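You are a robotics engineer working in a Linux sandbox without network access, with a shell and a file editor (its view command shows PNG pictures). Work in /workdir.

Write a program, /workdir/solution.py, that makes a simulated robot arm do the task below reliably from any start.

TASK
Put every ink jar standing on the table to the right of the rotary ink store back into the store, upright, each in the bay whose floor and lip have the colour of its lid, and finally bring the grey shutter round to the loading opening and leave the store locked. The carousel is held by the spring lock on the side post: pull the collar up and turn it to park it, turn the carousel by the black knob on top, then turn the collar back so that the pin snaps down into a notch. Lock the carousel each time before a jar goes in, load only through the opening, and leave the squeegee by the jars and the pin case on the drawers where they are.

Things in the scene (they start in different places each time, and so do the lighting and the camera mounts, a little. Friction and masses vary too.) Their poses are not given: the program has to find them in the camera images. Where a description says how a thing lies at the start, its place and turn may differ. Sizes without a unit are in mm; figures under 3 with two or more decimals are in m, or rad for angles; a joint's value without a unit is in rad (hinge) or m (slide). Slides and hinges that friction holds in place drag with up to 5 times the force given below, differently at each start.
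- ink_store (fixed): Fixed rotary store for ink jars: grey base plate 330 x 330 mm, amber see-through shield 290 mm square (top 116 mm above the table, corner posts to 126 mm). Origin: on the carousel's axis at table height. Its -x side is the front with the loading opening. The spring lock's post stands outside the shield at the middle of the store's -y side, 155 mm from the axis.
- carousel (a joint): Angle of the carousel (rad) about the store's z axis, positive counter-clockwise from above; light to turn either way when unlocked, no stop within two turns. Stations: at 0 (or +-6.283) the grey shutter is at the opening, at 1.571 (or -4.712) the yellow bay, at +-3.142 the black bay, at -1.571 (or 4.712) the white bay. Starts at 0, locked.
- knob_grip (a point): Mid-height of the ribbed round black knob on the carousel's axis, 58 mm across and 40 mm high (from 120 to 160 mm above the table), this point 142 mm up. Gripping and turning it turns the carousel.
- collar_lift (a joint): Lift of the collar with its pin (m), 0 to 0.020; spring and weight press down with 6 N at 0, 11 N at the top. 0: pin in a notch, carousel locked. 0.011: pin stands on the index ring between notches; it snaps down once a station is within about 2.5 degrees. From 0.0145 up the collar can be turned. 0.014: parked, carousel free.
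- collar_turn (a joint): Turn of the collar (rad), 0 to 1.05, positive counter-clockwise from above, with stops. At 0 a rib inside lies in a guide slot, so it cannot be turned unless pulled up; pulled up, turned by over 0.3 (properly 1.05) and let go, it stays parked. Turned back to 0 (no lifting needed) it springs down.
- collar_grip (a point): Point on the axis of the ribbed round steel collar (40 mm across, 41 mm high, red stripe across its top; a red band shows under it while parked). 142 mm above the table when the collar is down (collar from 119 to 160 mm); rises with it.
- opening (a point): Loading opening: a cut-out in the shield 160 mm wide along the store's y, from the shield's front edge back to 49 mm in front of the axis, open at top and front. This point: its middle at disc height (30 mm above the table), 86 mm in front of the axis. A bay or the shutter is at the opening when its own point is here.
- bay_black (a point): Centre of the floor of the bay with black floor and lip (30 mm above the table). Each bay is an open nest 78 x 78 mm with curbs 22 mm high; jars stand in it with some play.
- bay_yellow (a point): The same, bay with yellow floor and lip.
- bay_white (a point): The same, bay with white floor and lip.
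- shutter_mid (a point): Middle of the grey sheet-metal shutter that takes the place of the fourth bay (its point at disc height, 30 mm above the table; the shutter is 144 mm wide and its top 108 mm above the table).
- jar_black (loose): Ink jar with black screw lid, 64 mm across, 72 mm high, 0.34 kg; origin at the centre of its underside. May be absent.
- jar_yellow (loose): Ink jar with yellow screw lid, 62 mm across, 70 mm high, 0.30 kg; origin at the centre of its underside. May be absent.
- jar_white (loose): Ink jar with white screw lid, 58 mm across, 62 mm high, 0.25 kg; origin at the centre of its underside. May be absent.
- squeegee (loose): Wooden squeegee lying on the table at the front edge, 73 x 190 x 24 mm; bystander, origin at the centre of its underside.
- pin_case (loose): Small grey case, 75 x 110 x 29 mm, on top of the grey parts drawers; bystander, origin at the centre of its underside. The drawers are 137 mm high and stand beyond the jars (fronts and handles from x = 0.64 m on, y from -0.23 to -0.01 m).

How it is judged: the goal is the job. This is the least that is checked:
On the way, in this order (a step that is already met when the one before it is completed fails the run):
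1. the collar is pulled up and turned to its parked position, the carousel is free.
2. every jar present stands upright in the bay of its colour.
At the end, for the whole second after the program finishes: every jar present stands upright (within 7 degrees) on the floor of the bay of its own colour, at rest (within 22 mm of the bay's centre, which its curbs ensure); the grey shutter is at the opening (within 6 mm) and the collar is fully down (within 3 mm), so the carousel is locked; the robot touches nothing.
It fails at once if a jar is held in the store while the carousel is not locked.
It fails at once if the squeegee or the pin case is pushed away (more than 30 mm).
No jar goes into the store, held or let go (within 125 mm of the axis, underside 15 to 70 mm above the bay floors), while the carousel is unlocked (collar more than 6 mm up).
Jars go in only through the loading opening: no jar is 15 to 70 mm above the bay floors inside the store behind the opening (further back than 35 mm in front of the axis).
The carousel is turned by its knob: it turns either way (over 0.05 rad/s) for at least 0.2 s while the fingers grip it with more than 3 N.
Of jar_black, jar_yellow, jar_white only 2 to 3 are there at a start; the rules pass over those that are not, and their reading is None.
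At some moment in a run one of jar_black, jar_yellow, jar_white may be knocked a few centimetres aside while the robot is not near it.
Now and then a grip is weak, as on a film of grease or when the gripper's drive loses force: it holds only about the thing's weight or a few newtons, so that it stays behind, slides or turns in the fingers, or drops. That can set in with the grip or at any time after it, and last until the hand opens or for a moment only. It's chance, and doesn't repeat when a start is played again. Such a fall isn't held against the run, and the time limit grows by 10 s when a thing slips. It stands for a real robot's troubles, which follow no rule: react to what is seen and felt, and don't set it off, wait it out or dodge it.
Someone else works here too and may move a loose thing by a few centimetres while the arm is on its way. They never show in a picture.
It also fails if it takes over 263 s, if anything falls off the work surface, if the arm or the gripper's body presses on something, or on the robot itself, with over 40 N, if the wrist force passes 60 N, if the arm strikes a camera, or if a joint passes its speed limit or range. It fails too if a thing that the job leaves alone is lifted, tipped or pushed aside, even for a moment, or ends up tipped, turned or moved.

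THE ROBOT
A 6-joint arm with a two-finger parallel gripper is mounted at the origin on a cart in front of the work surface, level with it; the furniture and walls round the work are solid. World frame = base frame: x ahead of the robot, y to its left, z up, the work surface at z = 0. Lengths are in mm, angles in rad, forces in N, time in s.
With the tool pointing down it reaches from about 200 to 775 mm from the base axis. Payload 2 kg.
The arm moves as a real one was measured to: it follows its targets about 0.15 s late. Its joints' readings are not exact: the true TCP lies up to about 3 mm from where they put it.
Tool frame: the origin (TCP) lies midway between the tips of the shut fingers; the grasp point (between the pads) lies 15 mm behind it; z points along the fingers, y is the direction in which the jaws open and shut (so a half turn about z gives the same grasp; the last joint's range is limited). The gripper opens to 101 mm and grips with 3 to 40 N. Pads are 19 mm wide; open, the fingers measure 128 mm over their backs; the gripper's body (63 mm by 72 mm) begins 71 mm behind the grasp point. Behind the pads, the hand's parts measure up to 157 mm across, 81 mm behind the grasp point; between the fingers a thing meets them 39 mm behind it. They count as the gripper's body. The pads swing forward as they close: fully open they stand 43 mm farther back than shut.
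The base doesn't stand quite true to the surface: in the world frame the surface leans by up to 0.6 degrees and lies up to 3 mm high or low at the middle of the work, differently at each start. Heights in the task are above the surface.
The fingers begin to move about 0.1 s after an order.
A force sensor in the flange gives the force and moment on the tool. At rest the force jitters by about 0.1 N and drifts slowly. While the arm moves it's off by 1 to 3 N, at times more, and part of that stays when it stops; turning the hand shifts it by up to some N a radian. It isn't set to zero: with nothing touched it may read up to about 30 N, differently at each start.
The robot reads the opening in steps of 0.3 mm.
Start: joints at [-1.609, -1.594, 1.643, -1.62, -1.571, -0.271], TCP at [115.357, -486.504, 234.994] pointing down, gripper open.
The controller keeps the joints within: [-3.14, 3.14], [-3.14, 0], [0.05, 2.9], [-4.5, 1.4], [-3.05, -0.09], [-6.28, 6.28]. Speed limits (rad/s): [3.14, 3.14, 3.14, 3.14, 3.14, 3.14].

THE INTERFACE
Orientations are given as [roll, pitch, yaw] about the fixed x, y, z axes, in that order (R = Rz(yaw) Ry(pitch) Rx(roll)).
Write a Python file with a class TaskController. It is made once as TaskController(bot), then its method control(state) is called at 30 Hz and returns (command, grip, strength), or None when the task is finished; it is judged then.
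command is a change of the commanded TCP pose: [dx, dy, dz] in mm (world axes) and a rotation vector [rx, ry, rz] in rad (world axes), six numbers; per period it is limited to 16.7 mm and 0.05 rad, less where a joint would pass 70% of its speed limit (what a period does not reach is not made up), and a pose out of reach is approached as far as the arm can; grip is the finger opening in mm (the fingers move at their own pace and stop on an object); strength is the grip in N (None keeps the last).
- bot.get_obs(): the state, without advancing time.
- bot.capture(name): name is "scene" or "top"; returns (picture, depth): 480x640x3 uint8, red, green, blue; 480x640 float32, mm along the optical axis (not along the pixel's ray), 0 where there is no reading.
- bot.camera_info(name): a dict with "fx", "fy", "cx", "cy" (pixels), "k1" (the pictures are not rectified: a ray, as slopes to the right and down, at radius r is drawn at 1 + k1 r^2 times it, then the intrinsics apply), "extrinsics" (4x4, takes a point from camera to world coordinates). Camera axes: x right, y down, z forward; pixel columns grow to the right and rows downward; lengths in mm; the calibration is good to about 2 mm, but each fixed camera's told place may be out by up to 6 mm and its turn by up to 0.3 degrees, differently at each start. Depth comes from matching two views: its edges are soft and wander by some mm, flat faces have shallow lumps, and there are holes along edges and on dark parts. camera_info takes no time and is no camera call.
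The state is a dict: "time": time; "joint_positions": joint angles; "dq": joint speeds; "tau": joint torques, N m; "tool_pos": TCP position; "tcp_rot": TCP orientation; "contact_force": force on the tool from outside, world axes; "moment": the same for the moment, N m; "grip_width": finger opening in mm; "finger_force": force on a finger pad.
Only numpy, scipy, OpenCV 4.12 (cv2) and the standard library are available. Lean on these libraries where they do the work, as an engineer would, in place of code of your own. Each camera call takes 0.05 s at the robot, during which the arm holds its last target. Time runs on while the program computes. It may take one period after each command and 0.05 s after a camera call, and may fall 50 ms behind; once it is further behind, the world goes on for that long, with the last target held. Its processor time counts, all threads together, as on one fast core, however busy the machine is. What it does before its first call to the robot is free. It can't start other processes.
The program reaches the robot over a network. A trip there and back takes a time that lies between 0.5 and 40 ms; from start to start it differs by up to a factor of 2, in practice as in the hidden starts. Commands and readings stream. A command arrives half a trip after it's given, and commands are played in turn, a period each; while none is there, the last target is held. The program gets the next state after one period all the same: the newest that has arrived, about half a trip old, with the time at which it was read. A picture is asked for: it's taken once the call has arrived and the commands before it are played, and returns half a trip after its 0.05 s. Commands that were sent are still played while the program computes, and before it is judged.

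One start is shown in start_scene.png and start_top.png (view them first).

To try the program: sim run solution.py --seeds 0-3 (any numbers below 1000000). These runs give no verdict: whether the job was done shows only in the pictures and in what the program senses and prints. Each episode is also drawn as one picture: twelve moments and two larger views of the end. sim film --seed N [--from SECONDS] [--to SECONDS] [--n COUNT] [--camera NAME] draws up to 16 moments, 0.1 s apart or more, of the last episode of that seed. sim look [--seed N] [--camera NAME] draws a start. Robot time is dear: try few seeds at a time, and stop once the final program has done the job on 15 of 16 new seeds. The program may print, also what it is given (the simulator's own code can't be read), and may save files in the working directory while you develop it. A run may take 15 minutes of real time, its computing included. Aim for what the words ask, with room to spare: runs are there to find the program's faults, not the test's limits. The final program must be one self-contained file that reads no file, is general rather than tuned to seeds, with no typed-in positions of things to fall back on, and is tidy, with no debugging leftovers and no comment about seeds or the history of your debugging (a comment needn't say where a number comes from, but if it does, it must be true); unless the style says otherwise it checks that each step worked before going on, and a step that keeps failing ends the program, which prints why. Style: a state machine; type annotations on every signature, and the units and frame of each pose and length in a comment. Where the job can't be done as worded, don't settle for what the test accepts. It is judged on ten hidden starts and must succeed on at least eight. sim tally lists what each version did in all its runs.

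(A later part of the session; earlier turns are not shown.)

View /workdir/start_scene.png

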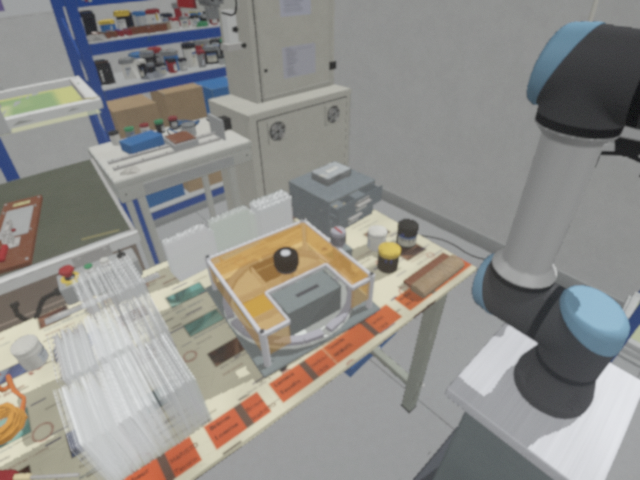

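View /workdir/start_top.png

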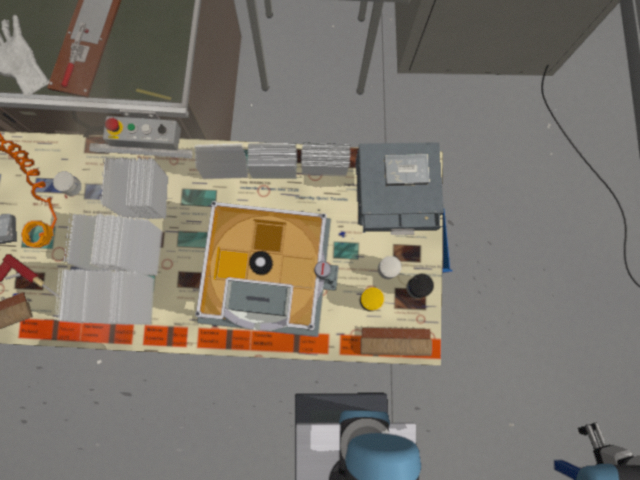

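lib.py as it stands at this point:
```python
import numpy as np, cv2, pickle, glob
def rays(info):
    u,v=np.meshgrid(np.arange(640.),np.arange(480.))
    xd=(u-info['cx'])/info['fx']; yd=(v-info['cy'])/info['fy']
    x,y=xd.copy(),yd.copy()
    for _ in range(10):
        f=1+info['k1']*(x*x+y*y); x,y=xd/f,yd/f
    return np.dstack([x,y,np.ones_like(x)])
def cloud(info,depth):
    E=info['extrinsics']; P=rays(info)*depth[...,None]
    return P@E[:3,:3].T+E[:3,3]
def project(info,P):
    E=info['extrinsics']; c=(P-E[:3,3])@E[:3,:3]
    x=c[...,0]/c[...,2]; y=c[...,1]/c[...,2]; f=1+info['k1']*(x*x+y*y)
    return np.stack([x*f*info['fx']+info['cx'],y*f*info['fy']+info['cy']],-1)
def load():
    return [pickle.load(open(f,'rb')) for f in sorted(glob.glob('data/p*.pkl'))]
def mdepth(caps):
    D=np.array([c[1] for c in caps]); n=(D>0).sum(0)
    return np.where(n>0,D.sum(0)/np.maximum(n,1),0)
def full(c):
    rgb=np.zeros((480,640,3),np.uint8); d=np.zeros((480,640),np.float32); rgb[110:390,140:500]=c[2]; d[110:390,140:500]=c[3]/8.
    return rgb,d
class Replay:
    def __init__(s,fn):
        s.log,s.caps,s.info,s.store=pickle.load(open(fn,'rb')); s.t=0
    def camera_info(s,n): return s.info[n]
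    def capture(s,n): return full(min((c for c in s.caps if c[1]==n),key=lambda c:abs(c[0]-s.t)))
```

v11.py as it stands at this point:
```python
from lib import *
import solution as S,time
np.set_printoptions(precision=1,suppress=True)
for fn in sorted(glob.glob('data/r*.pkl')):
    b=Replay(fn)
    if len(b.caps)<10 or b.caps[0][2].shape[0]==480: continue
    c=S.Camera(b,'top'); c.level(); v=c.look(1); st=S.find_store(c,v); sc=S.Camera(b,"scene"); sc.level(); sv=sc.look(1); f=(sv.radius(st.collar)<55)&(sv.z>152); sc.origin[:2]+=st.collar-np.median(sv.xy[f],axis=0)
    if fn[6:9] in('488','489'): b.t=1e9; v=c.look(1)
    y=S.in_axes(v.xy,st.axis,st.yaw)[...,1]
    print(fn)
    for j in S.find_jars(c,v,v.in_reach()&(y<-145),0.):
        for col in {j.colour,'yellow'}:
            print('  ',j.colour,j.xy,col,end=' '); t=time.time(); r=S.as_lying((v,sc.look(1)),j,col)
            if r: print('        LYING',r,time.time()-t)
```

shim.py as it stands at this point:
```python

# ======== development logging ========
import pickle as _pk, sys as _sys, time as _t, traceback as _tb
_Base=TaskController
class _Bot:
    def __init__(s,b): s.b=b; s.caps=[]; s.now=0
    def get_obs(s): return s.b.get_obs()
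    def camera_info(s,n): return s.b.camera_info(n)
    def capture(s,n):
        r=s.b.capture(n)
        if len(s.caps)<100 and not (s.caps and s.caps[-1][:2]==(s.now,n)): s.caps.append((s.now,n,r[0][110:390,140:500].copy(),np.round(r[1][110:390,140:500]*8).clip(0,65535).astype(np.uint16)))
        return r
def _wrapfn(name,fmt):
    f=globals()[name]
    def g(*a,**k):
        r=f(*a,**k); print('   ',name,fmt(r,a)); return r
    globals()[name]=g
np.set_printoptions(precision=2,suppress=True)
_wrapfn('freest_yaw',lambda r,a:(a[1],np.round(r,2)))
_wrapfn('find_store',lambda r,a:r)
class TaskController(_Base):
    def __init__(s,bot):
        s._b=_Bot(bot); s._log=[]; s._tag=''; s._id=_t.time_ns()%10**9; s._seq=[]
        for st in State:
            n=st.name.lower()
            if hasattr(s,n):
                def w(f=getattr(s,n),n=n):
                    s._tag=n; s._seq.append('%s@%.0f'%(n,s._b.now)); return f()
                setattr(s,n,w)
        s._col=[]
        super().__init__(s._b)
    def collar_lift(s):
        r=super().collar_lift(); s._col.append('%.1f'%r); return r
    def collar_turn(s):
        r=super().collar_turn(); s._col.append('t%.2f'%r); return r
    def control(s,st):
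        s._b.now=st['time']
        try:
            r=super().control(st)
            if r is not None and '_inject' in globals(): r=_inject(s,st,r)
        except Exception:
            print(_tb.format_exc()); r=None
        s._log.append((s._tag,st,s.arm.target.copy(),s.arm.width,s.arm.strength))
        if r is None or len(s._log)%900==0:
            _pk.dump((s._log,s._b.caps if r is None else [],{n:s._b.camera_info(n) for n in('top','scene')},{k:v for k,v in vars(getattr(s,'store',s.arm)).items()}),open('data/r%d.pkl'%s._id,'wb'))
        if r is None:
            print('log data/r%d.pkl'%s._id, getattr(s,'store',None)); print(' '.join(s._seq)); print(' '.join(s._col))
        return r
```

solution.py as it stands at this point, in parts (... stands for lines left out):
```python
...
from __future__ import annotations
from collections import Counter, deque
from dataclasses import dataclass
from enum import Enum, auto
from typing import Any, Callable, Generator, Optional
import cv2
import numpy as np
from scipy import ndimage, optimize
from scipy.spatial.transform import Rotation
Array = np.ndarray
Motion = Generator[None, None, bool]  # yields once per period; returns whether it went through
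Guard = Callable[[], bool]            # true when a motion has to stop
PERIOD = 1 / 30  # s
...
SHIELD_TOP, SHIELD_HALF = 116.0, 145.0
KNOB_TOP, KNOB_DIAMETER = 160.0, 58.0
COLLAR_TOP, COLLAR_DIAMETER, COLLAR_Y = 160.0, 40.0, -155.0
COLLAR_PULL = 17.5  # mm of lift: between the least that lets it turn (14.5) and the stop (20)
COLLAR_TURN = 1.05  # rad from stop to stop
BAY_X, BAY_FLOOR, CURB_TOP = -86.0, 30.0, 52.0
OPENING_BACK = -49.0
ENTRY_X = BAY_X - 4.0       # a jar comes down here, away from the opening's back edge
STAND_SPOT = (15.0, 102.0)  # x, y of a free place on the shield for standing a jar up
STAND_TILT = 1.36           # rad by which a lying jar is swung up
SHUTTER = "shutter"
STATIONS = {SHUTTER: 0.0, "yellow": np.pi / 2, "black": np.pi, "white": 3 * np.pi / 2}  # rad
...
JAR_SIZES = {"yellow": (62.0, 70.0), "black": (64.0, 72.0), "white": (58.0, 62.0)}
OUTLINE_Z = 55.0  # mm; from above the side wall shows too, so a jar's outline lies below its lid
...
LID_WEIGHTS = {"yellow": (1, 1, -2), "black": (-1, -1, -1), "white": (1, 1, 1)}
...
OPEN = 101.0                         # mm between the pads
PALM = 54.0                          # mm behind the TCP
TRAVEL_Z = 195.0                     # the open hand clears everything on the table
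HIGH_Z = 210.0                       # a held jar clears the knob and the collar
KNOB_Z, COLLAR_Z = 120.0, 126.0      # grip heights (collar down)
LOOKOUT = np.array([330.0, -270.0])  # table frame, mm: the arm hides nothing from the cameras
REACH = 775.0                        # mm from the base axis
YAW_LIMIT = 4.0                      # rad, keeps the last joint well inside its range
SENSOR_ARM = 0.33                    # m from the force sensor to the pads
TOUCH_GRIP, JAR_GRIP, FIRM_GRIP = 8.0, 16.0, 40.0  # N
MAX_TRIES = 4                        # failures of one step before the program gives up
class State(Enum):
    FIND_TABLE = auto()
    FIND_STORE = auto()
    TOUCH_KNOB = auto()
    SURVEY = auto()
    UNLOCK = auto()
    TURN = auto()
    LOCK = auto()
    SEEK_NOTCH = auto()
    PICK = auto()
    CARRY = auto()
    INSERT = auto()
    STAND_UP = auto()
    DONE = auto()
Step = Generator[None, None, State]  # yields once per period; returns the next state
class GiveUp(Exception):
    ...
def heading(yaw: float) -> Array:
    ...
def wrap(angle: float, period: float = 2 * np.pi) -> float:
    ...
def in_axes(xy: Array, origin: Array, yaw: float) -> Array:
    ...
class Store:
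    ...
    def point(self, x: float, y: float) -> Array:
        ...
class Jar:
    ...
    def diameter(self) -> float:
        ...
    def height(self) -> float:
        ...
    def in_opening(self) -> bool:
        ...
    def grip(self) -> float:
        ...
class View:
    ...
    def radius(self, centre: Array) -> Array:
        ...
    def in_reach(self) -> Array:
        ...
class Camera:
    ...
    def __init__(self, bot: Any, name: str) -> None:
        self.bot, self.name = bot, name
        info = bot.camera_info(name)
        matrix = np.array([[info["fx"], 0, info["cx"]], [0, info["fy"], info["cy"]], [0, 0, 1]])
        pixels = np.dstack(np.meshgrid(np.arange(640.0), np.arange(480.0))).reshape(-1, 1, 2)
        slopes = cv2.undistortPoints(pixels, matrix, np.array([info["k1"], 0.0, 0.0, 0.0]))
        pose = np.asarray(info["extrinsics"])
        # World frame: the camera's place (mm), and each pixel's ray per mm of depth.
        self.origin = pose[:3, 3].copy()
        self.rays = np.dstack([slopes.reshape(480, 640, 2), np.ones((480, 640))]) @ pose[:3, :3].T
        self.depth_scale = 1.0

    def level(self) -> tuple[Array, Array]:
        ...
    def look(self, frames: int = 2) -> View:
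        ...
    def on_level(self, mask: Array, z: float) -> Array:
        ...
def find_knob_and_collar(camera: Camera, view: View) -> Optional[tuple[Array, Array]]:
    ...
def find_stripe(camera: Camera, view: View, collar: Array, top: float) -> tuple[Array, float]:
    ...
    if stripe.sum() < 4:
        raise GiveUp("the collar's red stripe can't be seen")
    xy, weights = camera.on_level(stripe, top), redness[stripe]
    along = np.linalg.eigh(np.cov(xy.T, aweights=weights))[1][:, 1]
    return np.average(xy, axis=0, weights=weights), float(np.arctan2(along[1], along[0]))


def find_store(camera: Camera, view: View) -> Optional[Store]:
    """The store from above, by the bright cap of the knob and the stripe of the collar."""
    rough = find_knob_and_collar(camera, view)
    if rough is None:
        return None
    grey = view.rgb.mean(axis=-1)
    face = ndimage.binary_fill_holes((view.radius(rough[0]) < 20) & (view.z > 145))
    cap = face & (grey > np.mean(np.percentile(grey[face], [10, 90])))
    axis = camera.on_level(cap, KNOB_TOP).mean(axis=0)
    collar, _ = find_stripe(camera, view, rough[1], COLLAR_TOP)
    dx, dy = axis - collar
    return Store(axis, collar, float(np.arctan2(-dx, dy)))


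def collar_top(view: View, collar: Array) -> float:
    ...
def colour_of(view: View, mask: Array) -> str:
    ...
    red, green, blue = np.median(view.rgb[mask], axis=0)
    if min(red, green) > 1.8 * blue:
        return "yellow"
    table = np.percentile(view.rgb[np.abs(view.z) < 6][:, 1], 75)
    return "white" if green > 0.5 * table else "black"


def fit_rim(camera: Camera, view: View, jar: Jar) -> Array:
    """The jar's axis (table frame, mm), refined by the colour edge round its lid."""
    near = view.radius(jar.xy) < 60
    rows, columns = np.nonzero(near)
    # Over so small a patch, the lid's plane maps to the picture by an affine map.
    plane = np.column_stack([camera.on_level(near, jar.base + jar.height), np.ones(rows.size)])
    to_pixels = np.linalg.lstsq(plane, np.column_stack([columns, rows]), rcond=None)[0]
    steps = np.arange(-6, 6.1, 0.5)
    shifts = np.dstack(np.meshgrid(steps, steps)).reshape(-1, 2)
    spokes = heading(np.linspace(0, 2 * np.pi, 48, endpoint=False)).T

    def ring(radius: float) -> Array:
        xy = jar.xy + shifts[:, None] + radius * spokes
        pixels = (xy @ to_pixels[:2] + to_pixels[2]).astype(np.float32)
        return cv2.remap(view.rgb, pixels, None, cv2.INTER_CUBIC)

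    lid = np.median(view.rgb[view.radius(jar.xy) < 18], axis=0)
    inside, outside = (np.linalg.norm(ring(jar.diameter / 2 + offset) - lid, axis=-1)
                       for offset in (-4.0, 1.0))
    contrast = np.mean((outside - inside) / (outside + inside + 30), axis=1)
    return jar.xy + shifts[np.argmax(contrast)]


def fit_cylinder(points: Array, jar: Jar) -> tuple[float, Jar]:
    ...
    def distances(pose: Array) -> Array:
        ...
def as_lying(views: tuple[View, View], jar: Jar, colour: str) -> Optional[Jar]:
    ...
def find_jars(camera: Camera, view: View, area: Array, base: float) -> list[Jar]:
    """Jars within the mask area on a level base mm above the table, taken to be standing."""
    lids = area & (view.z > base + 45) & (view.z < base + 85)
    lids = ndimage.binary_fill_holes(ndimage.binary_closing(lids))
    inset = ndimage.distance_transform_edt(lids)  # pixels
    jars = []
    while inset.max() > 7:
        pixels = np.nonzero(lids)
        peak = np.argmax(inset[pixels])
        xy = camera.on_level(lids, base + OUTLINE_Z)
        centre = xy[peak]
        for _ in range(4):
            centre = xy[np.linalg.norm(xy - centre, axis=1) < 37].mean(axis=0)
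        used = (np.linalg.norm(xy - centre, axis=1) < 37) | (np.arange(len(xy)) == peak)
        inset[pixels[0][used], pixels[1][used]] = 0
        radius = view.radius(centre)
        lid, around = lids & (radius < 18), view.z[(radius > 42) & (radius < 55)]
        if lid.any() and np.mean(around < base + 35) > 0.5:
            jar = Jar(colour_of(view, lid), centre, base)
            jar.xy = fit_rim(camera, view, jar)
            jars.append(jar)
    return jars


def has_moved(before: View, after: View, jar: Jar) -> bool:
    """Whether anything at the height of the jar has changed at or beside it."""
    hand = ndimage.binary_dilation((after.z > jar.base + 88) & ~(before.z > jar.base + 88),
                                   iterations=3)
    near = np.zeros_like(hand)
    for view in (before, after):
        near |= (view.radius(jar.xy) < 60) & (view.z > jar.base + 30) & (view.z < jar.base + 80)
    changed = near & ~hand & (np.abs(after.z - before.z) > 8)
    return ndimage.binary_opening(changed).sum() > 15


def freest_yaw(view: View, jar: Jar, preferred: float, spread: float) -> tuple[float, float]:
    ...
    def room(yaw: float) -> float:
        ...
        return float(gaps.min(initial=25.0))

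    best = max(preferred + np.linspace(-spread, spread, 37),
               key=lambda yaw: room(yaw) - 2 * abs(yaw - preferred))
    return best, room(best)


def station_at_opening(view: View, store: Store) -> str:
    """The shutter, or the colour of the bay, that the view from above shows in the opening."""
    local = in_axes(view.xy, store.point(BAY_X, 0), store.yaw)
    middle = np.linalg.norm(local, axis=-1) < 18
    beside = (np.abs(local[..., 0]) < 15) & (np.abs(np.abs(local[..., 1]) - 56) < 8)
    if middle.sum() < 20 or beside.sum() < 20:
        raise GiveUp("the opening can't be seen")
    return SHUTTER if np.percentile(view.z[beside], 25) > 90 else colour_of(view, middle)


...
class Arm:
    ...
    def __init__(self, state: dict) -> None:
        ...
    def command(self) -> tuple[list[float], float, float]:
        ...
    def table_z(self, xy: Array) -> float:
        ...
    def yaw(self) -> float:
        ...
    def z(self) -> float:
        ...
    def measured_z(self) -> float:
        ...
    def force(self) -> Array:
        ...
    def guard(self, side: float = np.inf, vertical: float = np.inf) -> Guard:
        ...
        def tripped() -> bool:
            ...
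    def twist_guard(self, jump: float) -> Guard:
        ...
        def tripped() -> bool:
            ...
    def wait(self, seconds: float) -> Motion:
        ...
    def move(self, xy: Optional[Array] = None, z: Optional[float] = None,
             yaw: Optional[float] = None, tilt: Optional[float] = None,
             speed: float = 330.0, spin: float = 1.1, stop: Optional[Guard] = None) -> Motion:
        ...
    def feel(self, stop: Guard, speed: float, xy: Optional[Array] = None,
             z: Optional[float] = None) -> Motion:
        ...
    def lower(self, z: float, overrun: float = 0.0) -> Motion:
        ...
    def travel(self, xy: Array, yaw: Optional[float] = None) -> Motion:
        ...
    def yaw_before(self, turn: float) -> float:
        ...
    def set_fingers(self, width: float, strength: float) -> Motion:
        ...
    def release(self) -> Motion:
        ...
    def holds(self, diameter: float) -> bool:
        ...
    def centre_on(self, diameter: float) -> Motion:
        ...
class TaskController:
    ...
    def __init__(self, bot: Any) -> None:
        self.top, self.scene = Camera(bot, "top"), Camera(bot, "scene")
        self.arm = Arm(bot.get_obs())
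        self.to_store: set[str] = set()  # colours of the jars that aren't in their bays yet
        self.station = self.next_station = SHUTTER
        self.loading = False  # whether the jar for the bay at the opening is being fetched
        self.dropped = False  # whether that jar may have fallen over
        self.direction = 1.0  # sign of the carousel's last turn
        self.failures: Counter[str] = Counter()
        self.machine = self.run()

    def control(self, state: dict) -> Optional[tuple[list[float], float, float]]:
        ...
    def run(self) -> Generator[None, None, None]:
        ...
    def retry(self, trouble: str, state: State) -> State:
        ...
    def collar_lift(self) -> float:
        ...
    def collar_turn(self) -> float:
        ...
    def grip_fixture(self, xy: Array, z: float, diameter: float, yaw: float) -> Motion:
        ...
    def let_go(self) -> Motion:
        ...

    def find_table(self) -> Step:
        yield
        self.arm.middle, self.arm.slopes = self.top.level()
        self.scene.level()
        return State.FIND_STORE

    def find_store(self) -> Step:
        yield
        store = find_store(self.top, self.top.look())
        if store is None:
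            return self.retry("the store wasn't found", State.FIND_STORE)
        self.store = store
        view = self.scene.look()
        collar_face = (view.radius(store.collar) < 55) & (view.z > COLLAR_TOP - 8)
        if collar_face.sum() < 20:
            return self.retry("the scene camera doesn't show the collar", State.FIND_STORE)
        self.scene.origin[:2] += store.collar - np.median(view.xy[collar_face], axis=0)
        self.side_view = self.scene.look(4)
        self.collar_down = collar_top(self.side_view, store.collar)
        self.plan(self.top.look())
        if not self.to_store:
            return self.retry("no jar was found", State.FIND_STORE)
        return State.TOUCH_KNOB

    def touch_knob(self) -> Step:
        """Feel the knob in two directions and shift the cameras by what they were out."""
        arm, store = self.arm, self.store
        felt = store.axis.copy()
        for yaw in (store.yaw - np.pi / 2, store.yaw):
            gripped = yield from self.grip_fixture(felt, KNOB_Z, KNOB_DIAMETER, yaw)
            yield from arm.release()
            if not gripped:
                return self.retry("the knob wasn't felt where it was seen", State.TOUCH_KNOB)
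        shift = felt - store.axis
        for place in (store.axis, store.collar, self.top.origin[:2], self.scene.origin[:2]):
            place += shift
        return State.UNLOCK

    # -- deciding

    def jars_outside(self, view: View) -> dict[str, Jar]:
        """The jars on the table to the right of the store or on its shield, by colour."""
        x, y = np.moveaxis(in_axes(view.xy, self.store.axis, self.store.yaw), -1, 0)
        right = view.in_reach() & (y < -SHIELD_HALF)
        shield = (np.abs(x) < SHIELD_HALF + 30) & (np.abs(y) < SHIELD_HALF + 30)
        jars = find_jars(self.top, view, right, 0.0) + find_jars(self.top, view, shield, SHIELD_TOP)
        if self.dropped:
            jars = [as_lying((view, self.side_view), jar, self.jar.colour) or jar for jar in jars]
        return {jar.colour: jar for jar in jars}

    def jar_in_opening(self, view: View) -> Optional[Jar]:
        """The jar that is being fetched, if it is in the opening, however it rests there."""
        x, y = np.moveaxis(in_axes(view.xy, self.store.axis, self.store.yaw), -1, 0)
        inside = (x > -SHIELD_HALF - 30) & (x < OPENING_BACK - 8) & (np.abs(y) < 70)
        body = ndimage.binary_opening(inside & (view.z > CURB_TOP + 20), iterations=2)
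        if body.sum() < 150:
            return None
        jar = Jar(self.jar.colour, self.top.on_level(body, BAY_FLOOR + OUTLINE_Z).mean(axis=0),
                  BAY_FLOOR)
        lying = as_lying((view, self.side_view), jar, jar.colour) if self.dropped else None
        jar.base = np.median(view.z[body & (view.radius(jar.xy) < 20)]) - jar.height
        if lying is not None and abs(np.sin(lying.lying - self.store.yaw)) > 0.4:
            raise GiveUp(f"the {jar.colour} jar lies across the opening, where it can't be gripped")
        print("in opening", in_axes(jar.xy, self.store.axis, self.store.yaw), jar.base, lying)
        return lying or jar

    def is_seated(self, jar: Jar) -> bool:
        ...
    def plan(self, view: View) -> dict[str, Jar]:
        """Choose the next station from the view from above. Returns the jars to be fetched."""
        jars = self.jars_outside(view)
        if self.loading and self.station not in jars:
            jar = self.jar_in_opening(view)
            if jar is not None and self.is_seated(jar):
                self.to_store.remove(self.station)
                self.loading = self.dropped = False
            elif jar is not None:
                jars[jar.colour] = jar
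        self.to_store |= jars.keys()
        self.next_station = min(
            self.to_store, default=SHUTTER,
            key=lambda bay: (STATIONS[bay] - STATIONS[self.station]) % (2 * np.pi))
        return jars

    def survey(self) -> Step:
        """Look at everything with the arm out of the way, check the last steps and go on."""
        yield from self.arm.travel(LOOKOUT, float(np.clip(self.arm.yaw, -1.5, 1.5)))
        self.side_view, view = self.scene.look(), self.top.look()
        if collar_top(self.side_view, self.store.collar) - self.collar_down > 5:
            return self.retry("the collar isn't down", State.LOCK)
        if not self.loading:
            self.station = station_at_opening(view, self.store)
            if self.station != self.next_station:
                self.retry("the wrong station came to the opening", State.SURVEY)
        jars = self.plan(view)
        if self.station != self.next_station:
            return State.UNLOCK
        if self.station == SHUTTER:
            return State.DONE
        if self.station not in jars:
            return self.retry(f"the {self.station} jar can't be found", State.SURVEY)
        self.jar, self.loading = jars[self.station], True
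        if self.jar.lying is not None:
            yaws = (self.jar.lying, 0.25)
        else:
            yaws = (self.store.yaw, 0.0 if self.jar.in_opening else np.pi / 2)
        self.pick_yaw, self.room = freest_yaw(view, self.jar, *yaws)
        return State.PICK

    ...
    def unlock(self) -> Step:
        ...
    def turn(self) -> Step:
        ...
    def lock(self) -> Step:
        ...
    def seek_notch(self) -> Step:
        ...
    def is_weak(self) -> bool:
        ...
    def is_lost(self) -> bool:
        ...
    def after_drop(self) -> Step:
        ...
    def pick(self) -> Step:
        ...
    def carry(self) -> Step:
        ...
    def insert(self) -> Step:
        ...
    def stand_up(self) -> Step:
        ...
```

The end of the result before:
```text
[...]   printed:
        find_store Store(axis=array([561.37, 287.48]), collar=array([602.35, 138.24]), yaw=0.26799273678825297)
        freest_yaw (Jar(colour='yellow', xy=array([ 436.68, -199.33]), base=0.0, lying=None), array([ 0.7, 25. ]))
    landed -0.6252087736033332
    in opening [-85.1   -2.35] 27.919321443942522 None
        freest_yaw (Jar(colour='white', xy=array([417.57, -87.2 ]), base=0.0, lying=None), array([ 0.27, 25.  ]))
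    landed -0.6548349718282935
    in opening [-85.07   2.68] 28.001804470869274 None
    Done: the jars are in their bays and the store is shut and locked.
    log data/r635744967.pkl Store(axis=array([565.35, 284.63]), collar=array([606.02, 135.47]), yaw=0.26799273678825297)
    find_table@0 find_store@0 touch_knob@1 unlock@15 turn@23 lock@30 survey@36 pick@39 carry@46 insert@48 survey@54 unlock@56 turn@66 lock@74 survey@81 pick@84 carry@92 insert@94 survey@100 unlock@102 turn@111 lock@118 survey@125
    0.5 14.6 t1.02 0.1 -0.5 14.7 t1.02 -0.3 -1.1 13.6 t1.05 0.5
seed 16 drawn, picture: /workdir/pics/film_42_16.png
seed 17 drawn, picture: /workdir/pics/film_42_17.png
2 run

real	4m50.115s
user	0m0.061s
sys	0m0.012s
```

```bash
cd /workdir; python3 - <<'E'
s=open('solution.py').read()
def rep(a,b):
    global s
    assert s.count(a)==1,a
    s=s.replace(a,b)
def between(a,b,new):
    global s
    i=s.index(a); j=s.index(b,i) if b else len(s)
    s=s[:i]+new+s[j:]
between("    def jars_outside","    def jar_in_opening",'''    def jars_outside(self, view: View) -> dict[str, Jar]:
        """The jars on the table to the right of the store, by colour.

        After a drop, the jar may also lie on its side or be on the shield.
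        """
        store = self.store
        x, y = np.moveaxis(in_axes(view.xy, store.axis, store.yaw), -1, 0)
        jars = find_jars(self.top, view, view.in_reach() & (y < -SHIELD_HALF), 0.0)
        if self.dropped:
            shield = ((np.maximum(np.abs(x), np.abs(y)) < SHIELD_HALF + 30)
                      & (view.radius(store.axis) > KNOB_DIAMETER / 2 + 5)
                      & (view.radius(store.collar) > COLLAR_DIAMETER / 2 + 5))
            jars += find_jars(self.top, view, shield, SHIELD_TOP)
            jars = [as_lying((view, self.side_view), jar, self.jar.colour) or jar for jar in jars]
        return {jar.colour: jar for jar in jars}

''')
rep("(np.abs(y) < 70)","(np.abs(y) < 42)")
between("        jars = self.jars_outside(view)\n","        self.next_station = min(",'''        jars = self.jars_outside(view)
        jar = self.jar_in_opening(view) if self.loading else None
        if jar is not None and self.is_seated(jar):
            self.stored.add(jar.colour)
            self.loading = self.dropped = False
        elif jar is not None:
            jars[jar.colour] = jar
        self.present |= jars.keys()
''')
rep("            self.to_store, default=SHUTTER,","            self.present - self.stored, default=SHUTTER,")
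rep("        self.to_store: set[str] = set()  # colours of the jars that aren't in their bays yet\n",
"        self.present: set[str] = set()  # colours of all jars that have been seen\n        self.stored: set[str] = set()   # and of those that stand in their bays\n")
rep("if not self.to_store:","if not self.present:")
open('solution.py','w').write(s)
E
cat > v13.py <<'E'
from lib import *
import solution as S, io, contextlib
from scipy import ndimage
np.set_printoptions(precision=1,suppress=True)
R={'white':[],'black':[],'yellow':[]}; co=S.colour_of
def colour_of(view,mask):
    c=co(view,mask); r,g,b=np.median(view.rgb[mask],axis=0); R[c].append((g/np.percentile(view.rgb[np.abs(view.z)<6][:,1],75),min(r,g)/b)); return c
S.colour_of=colour_of; INS=[];FAL=[];AR=[]
for fn in sorted(glob.glob('data/r*.pkl')):
    b=Replay(fn)
    if len(b.caps)<10 or b.caps[0][2].shape[0]==480: continue
    c=S.Camera(b,'top'); c.level(); v=c.look(1); st=S.find_store(c,v); out=[]
    o=S.TaskController.__new__(S.TaskController); o.top=c; o.store=st; o.dropped=False
    for cap in b.caps:
        if cap[1]!='top': continue
        b.t=cap[0]; v=c.look(1); y=S.in_axes(v.xy,st.axis,st.yaw)[...,1]; area=v.in_reach()&(y<-145)
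        js=S.find_jars(c,v,area,0.); out.append(S.station_at_opening(v,st)[0].upper()+':'+''.join(sorted(j.colour[0] for j in js)))
        ins=ndimage.distance_transform_edt(ndimage.binary_fill_holes(ndimage.binary_closing(area&(v.z>45)&(v.z<85))))
        for j in js:
            r=v.radius(j.xy); INS.append(ins[r<40].max()); ins[~(r>48)]=0; AR.append(np.mean(v.z[(r>42)&(r<55)]<35))
        k=np.unravel_index(ins.argmax(),ins.shape); r=v.radius(v.xy[k]); FAL.append((ins.max(),np.mean(v.z[(r>42)&(r<55)]<35)))
    print(fn,' '.join(out))
for k in R: print(k,np.min(R[k],0).round(2).tolist(),np.max(R[k],0).round(2).tolist())
print(np.sort(INS)[:8],np.sort(AR)[:8].round(2).tolist(),np.round(sorted(FAL)[-8:],2).tolist())
E
python3 v13.py
```

```text
data/r13036822.pkl S:bwy S:bwy S:bwy Y:bwy Y:bw B:bw B:w W:w W: S:
data/r134732062.pkl S:bwy S:bwy S:bwy Y:bwy Y:bw B:bw B:w W:w W: S:
data/r13893400.pkl S:bwy S:bwy S:bwy Y:bwy Y:bw B:bw B:w W:w W: S:
data/r14789663.pkl S:bwy S:bwy S:bwy Y:bwy Y:bw B:bw B:w W:w W: S:
data/r300017528.pkl S:by S:by S:by Y:by Y:bb Y:b Y:b
data/r332152962.pkl S:bwy S:bwy S:bwy Y:bwy Y:bwy Y:bw B:bw B:bw B:w B:w W:w W:w W: W: W: S:
data/r488943582.pkl S:bwy S:bwy S:bwy Y:bwy Y:bbw Y:bbw Y:bbw Y:bbw Y:bbw Y:bbw Y:bbw Y:bbw Y:bbw
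data/r489082130.pkl S:by S:by S:by Y:by Y:bb Y:b Y:bb Y:bb Y:bb Y:bb Y:bb Y:bb Y:bb
data/r489107600.pkl S:bwy S:bwy S:bwy Y:bwy Y:bw Y:bw Y:bw Y:bw Y:bw Y:bw Y:bw Y:bw Y:bw
data/r492616208.pkl S:by S:by S:by Y:by Y:by Y:b Y:b Y:b Y:b Y:b Y:b Y:b Y:b Y:b
data/r544852537.pkl S:by S:by S:by Y:by Y:b B:b B: S:
data/r560812547.pkl S:wy S:wy S:wy Y:wy Y:w W:w W: S:
data/r635744967.pkl S:wy S:wy S:wy Y:wy Y:w W:w W: S:
data/r671033052.pkl S:bwy S:bwy S:bwy Y:bwy Y:bw B:bw B:w W:w W: S:
data/r710843726.pkl S:bwy S:bwy S:bwy Y:bwy Y:bw B:bw B:w B:w B:w W:w W: S:
data/r742971306.pkl S:bwy S:bwy S:bwy Y:bwy Y:bw B:bw B:w W:w W: S:
data/r878723836.pkl S:bwy S:bwy S:bwy Y:bwy Y:bw B:bw B:w W:w W: S:
data/r881347984.pkl S:by S:by S:by Y:by Y:b B:b B: S:
data/r891856128.pkl S:bwy S:bwy S:bwy Y:bwy Y:bw
data/r943850262.pkl S:by S:by S:by
data/r985041634.pkl S:bwy S:bwy S:bwy Y:bwy Y:bw Y:bw B:bw B:w W:w W: S:
data/r985103680.pkl S:bwy S:bwy S:bwy Y:bwy Y:bw B:bw B:w W:w W: S:
data/r985164760.pkl S:by S:by S:by Y:by Y:b B:b B: B: S:
data/r985386764.pkl S:bwy S:bwy S:bwy S:bwy Y:bwy Y:bw B:bw B:w W:w W: S:
white [0.5400000214576721, 0.9599999785423279] [1.1100000143051147, 1.1299999952316284]
black [0.14000000059604645, 0.8799999952316284] [0.4000000059604645, 1.1200000047683716]
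yellow [0.6700000166893005, 3.359999895095825] [1.0199999809265137, 20.5]
[7.1 7.2 7.3 7.8 7.8 8.1 8.1 8.1] [0.75, 0.75, 0.76, 0.77, 0.77, 0.78, 0.78, 0.78] [[6.32, 0.35], [6.32, 0.44], [6.71, 0.37], [7.0, 0.38], [7.0, 0.39], [7.0, 0.39], [7.0, 0.88], [7.0, 0.99]]
```

```bash
cd /workdir; sed -i 's/; return c$/; q=R[c][-1][0]\n    if .35<q<.68 and c!="yellow": print("   colour",c,round(q,2),round(b_now(),1),view.xy[mask].mean(0),np.median(view.z[mask]).round(),r,g)\n    return c\ndef b_now(): return b.t/; s/INS.append(ins\[r<40\].max());/INS.append(ins[r<40].max()); (INS[-1]<9.5) and print("   inset",j.colour,round(b.t),INS[-1].round(1));/; s/print(fn,.*$/print(fn)/' v13.py; python3 v13.py | grep -B0 -A1 '^   '
```

```text
   inset white 0 9.1
   inset white 1 9.4
   inset white 1 9.4
   inset white 40 9.2
   inset white 60 9.1
   inset white 86 8.9
   inset white 106 9.4
   inset white 132 9.4
data/r13036822.pkl
   colour black 0.37 0.3 [521.7  -5.4] 70.0 67.0 63.0
   colour black 0.36 0.6 [520.   -5.7] 71.0 66.0 62.0
   inset white 1 9.5
   colour black 0.36 0.6 [520.   -5.7] 71.0 66.0 62.0
   inset white 1 9.5
   colour black 0.37 38.6 [532.7  54.2] 74.0 67.0 63.0
   colour black 0.37 59.5 [533.2  55. ] 73.0 66.0 63.0
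   inset white 59 9.2
   colour black 0.36 85.1 [533.1  56.4] 72.0 67.0 63.0
   inset white 85 9.4
   inset white 107 9.1
   inset white 133 9.1
data/r134732062.pkl
   inset white 0 9.5
data/r13893400.pkl
   inset yellow 0 8.6
   inset white 0 8.1
   inset yellow 1 9.4
   inset white 1 8.2
   inset yellow 1 9.4
   inset white 1 8.2
   inset yellow 39 8.9
   inset white 39 8.5
   inset white 59 9.5
   inset white 85 9.4
   inset white 105 9.2
   inset white 131 9.4
data/r14789663.pkl
   inset black 47 7.8
data/r300017528.pkl
   colour black 0.37 0.7 [442.4 -12.9] 72.0 77.0 72.0
   colour black 0.37 1.0 [442.6 -12.1] 73.0 77.0 72.0
   colour black 0.37 1.0 [442.6 -12.1] 73.0 77.0 72.0
   colour black 0.37 37.2 [442.  -13.3] 71.0 77.0 72.0
   inset white 37 8.9
   colour black 0.37 46.5 [443.4 -12.2] 73.0 77.0 73.0
   inset white 47 9.2
   colour black 0.37 66.6 [442.5 -13.2] 73.0 77.0 73.0
   inset white 67 9.1
   colour black 0.37 91.0 [444.2 -13.6] 71.0 78.0 73.0
   colour black 0.4 91.0 [485.4 270.6] 31.0 83.0 79.0
   inset white 91 9.1
   colour black 0.4 101.9 [485.5 270.5] 31.0 84.0 79.0
   inset white 102 9.4
   inset black 102 9.2
   colour black 0.39 129.4 [485.2 270.7] 32.0 83.0 78.0
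   colour black 0.36 147.7 [485.2 270.3] 100.0 76.0 71.0
   inset white 148 8.6
   inset white 172 9.2
   inset white 182 7.1
data/r332152962.pkl
   inset white 1 9.1
   inset white 1 9.1
   inset white 39 9.0
   inset white 47 8.9
   inset white 48 9.0
   inset white 49 9.4
   inset black 49 8.5
   inset white 50 8.9
   inset white 51 9.0
   inset white 52 9.4
   inset white 53 9.4
   inset white 54 9.2
   inset white 55 9.2
data/r488943582.pkl
   inset black 48 9.1
   inset black 50 8.1
   inset black 51 7.2
   inset black 52 7.8
   inset black 52 7.3
   inset black 53 8.9
   inset black 54 8.2
   inset black 55 8.1
data/r489082130.pkl
   inset white 0 8.5
   inset white 1 9.1
   inset white 1 9.1
   inset white 39 8.9
   inset white 49 9.1
   inset white 49 9.0
   inset white 50 8.9
   inset white 51 8.9
   inset white 52 8.5
   inset white 53 9.2
   inset white 54 8.9
   inset white 55 9.2
   inset white 56 8.9
data/r489107600.pkl
--
   inset yellow 0 9.4
data/r544852537.pkl
   inset white 1 9.2
   inset white 1 9.1
   inset white 1 9.1
   inset white 40 9.2
   inset white 59 9.2
   inset white 86 8.6
data/r560812547.pkl
   inset white 0 8.9
   inset white 1 9.5
   inset white 1 9.5
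   inset white 39 9.0
   inset white 84 9.1
data/r635744967.pkl
   inset black 0 9.4
   inset white 0 9.4
   inset white 0 9.1
   inset white 0 9.1
   inset white 39 9.1
   inset white 59 9.2
   inset white 85 9.1
   inset white 106 8.9
   inset white 131 8.9
data/r671033052.pkl
   colour black 0.37 0.1 [444.4 -14.9] 73.0 77.0 72.0
   colour black 0.37 0.4 [443.6 -13. ] 73.0 77.0 72.0
   colour black 0.37 0.4 [443.6 -13. ] 73.0 77.0 72.0
   colour black 0.37 37.1 [442.7 -13.5] 74.0 78.0 73.0
   inset white 37 8.9
   colour black 0.37 57.1 [440.6 -12.7] 72.0 77.0 72.0
   inset white 57 8.5
   colour black 0.37 81.7 [443.1 -12.7] 73.0 78.0 73.0
   colour black 0.4 81.7 [485.  270.3] 30.0 84.0 79.0
   inset white 82 8.9
   colour black 0.35 99.7 [484.9 269.8] 100.0 75.0 70.0
   inset white 100 9.1
   colour black 0.39 116.4 [485.3 270.5] 31.0 83.0 78.0
   inset white 116 9.4
   colour black 0.36 135.0 [485.4 270. ] 101.0 76.0 71.0
   inset white 160 9.1
data/r710843726.pkl
   inset white 0 9.2
   inset yellow 0 9.4
   inset white 0 9.2
   inset yellow 0 9.4
   inset white 0 9.2
   colour white 0.55 37.9 [ 445.1 -188.9] 62.0 116.0 110.0
   inset white 38 9.1
   colour white 0.55 55.0 [ 422.6 -164.1] 61.0 117.0 110.0
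   colour white 0.55 79.9 [ 423.8 -164.1] 61.0 117.0 111.0
   colour white 0.54 93.9 [ 423.1 -164.4] 61.0 116.0 110.0
   colour white 0.54 118.8 [ 421.9 -164.3] 61.0 116.0 109.0
   inset white 119 9.2
data/r742971306.pkl
   inset white 0 9.5
   inset white 1 9.2
   inset white 1 9.2
   inset white 49 9.1
   inset white 68 9.2
   inset white 93 8.9
   inset white 110 9.0
data/r878723836.pkl
   inset black 0 9.4
data/r881347984.pkl
   inset white 0 8.9
   inset white 0 9.2
   inset white 0 9.2
   inset white 45 8.9
   inset white 66 8.9
data/r891856128.pkl
--
   inset white 0 9.5
   inset white 1 9.1
   inset white 1 9.1
   colour white 0.55 47.6 [ 421.7 -163.6] 61.0 116.0 110.0
   inset white 48 9.4
   colour white 0.55 68.1 [ 423.4 -165.1] 62.0 117.0 110.0
   colour white 0.55 93.1 [ 422.3 -163.2] 61.0 117.0 110.0
   inset white 93 9.5
   colour white 0.55 118.5 [ 424.3 -164.9] 60.0 117.0 111.0
   inset white 118 9.4
   colour white 0.54 138.3 [ 423.2 -163.9] 60.0 116.0 110.0
   colour white 0.54 163.1 [ 423.7 -164.5] 60.0 116.0 109.0
data/r985041634.pkl
   inset white 0 8.9
   inset white 0 8.9
   inset white 0 8.9
   inset black 45 9.4
   inset white 67 8.6
   inset white 119 9.1
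   inset white 139 8.6
   inset white 164 9.1
data/r985103680.pkl
--
   colour black 0.37 0.2 [443.7 -13. ] 73.0 76.0 72.0
   inset white 0 9.5
   colour black 0.37 0.5 [444.2 -12.7] 74.0 76.0 72.0
   colour black 0.37 0.5 [444.2 -12.7] 74.0 76.0 72.0
   colour black 0.37 44.5 [442.6 -12.3] 71.0 78.0 73.0
   inset white 45 9.0
   colour black 0.37 68.9 [442.4 -14. ] 72.0 78.0 73.0
   inset white 69 8.9
   colour black 0.37 89.4 [441.3 -12. ] 73.0 77.0 73.0
   inset white 89 9.2
   colour black 0.37 119.7 [442.3 -12.1] 73.0 78.0 73.0
   colour black 0.4 119.7 [485.6 270.6] 31.0 83.0 79.0
   inset white 120 9.2
   colour black 0.36 139.4 [485.7 270.5] 102.0 76.0 71.0
   inset white 139 9.2
   inset white 164 9.1
data/r985386764.pkl
```

```bash
cd /workdir; python3 - <<'E'
s=open('solution.py').read()
def rep(a,b):
    global s
    assert s.count(a)==1,a
    s=s.replace(a,b)
def between(a,b,new):
    global s
    i=s.index(a); j=s.index(b,i) if b else len(s)
    s=s[:i]+new+s[j:]
between("def colour_of","def fit_rim",'''def black_limit(view: View, store: Store) -> float:
    """The brightness that parts lit black from white in shadow, by the knob and the table."""
    green, radius = view.rgb[..., 1], view.radius(store.axis)
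    knob = np.median(green[(radius > 15) & (radius < 25) & (view.z > KNOB_TOP - 8)])
    table = np.percentile(green[view.in_reach() & (np.abs(view.z) < 6)], 75)
    return float(knob + 0.24 * (table - knob))


def colour_of(camera: Camera, view: View, mask: Array) -> str:
    """Which of the three colours the masked pixels have."""
    red, green, blue = np.median(view.rgb[mask], axis=0)
    if min(red, green) > 1.8 * blue:
        return "yellow"
    return "white" if green > camera.black_limit else "black"


''')
rep("        self.depth_scale = 1.0\n","        self.depth_scale = 1.0\n        self.black_limit = 0.0  # brightest green value of a black thing, set from the first view\n")
rep("colour_of(view, lid)","colour_of(camera, view, lid)")
rep("colour_of(view, middle)","colour_of(camera, view, middle)")
rep("def station_at_opening(view: View,","def station_at_opening(camera: Camera, view: View,")
rep("station_at_opening(view, self.store)","station_at_opening(self.top, view, self.store)")
rep("(view.z > base + 45)","(view.z > base + 42)")
rep("inset.max() > 7:","inset.max() > 6.5:")
rep("base + 35) > 0.5:","base + 35) > 0.55:")
between("    def find_store(self)","    def touch_knob",'''    def find_store(self) -> Step:
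        """Find the store and the jars, and shift the scene camera to agree with the top one."""
        yield
        view = self.top.look()
        store = locate_store(self.top, view)
        if store is None:
            return self.retry("the store wasn't found", State.FIND_STORE)
        self.store, self.top.black_limit = store, black_limit(view, store)
        side = self.scene.look()
        collar_face = (side.radius(store.collar) < 55) & (side.z > COLLAR_TOP - 8)
        if collar_face.sum() < 20:
            return self.retry("the scene camera doesn't show the collar", State.FIND_STORE)
        self.scene.origin[:2] += store.collar - np.median(side.xy[collar_face], axis=0)
        self.collar_down = collar_top(self.scene.look(4), store.collar)
        if not self.plan(view):
            return self.retry("no jar was found", State.FIND_STORE)
        return State.TOUCH_KNOB

''')
rep("def find_store(camera","def locate_store(camera")
open('solution.py','w').write(s)
E
sed -i "s/_wrapfn('find_store'/_wrapfn('locate_store'/" shim.py
cat > v14.py <<'E'
from lib import *
import solution as S, inspect
from scipy import ndimage
np.set_printoptions(precision=1,suppress=True)
exec(inspect.getsource(S.has_moved).replace('.sum() > 15','.sum()').replace('has_moved','count'),S.__dict__)
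R={'white':[],'black':[],'yellow':[]}; co=S.colour_of
def colour_of(cam,view,mask):
    c=co(cam,view,mask); R[c].append(np.median(view.rgb[mask][:,1])/cam.black_limit); return c
S.colour_of=colour_of; res=[]
for fn in sorted(glob.glob('data/r*.pkl')):
    b=Replay(fn)
    if len(b.caps)<10 or b.caps[0][2].shape[0]==480: continue
    c=S.Camera(b,'top'); c.level(); v=c.look(1); st=S.locate_store(c,v); c.black_limit=S.black_limit(v,st); out=[]
    sc=S.Camera(b,"scene"); sc.level(); sv=sc.look(1); f=(sv.radius(st.collar)<55)&(sv.z>152); sc.origin[:2]+=st.collar-np.median(sv.xy[f],axis=0); s0=sc.look(1)
    o=S.TaskController.__new__(S.TaskController); o.top=c; o.store=st; o.dropped=False; j0=o.jars_outside(v)
    tags={round(l[1]['time'],3):l[0] for l in b.log}; T=np.array(list(tags)); seen=set()
    for cap in b.caps:
        b.t=cap[0]
        if cap[1]=='top':
            v=c.look(1); js=o.jars_outside(v); stn=S.station_at_opening(c,v,st); out.append(stn[0].upper()+':'+''.join(sorted(k[0] for k in js)))
        elif cap[0]>30:
            l=b.log[np.argmin(abs(T-cap[0]))]
            if l[2][2]<80 and stn in j0 and stn in js and stn not in seen:
                seen.add(stn); res.append((np.linalg.norm(js[stn].xy-j0[stn].xy).round(1),S.count(s0,sc.look(1),j0[stn])))
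    print(' '.join(out))
print({k:(round(float(min(v)),2),round(float(max(v)),2)) for k,v in R.items()}); print([(float(a),int(b)) for a,b in sorted(res)])
E
python3 v14.py
```

```text
S:bwy S:bwy S:bwy Y:bwy Y:bw B:bw B:w W:w W: S:
S:bwy S:bwy S:bwy Y:bwy Y:bw B:bw B:w W:w W: S:
S:bwy S:bwy S:bwy Y:bwy Y:bw B:bw B:w W:w W: S:
S:bwy S:bwy S:bwy Y:bwy Y:bw B:bw B:w W:w W: S:
S:by S:by S:by Y:by Y:b Y:b Y:b
S:bwy S:bwy S:bwy Y:bwy Y:bwy Y:bw B:bw B:bw B:w B:w W:w W:w W:w W: W: S:
S:bwy S:bwy S:bwy Y:bwy Y:bw Y:bw Y:bw Y:bw Y:bw Y:bw Y:bw Y:bw Y:bw
S:by S:by S:by Y:by Y:b Y:b Y:b Y:b Y:b Y:b Y:b Y:b Y:b
S:bwy S:bwy S:bwy Y:bwy Y:bw Y:bw Y:bw Y:bw Y:bw Y:bw Y:bw Y:bw Y:bw
S:by S:by S:by Y:by Y:by Y:b Y:b Y:b Y:b Y:b Y:b Y:b Y:b Y:b
S:by S:by S:by Y:by Y:b B:b B: S:
S:wy S:wy S:wy Y:wy Y:w W:w W: S:
S:wy S:wy S:wy Y:wy Y:w W:w W: S:
S:bwy S:bwy S:bwy Y:bwy Y:bw B:bw B:w W:w W: S:
S:bwy S:bwy S:bwy Y:bwy Y:bw B:bw B:w B:w B:w W:w W: S:
S:bwy S:bwy S:bwy Y:bwy Y:bw B:bw B:w W:w W: S:
S:bwy S:bwy S:bwy Y:bwy Y:bw B:bw B:w W:w W: S:
S:by S:by S:by Y:by Y:b B:b B: S:
S:bwy S:bwy S:bwy Y:bwy Y:bw
S:by S:by S:by
S:bwy S:bwy S:bwy Y:bwy Y:bw Y:bw B:bw B:w W:w W: S:
S:bwy S:bwy S:bwy Y:bwy Y:bw B:bw B:w W:w W: S:
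S:by S:by S:by Y:by Y:b B:b B: B: S:
S:bwy S:bwy S:bwy S:bwy Y:bwy Y:bw B:bw B:w W:w W: S:
{'white': (1.41, 2.83), 'black': (0.37, 0.76), 'yellow': (1.71, 2.48)}
[(0.1, 0), (0.1, 0), (0.2, 0), (0.2, 0), (0.2, 0), (0.2, 0), (0.2, 0), (0.2, 0), (0.2, 0), (0.2, 0), (0.2, 0), (0.2, 0), (0.3, 0), (0.3, 0), (0.3, 0), (0.3, 0), (0.4, 0), (0.4, 0), (0.4, 0), (0.4, 0), (0.4, 0), (0.4, 0), (0.4, 57), (0.5, 0), (0.5, 0), (0.5, 0), (0.5, 0), (0.5, 64), (0.5, 64), (0.5, 73), (0.6, 0), (0.6, 0), (0.6, 5), (0.6, 94), (0.7, 0), (15.9, 136), (32.0, 172), (32.1, 209), (33.5, 345), (33.7, 343), (33.9, 471), (34.1, 388), (37.6, 327), (41.0, 475), (48.2, 476), (58.8, 347), (68.5, 406), (68.7, 382), (68.8, 317), (68.9, 400), (69.6, 180), (69.7, 334)]
```

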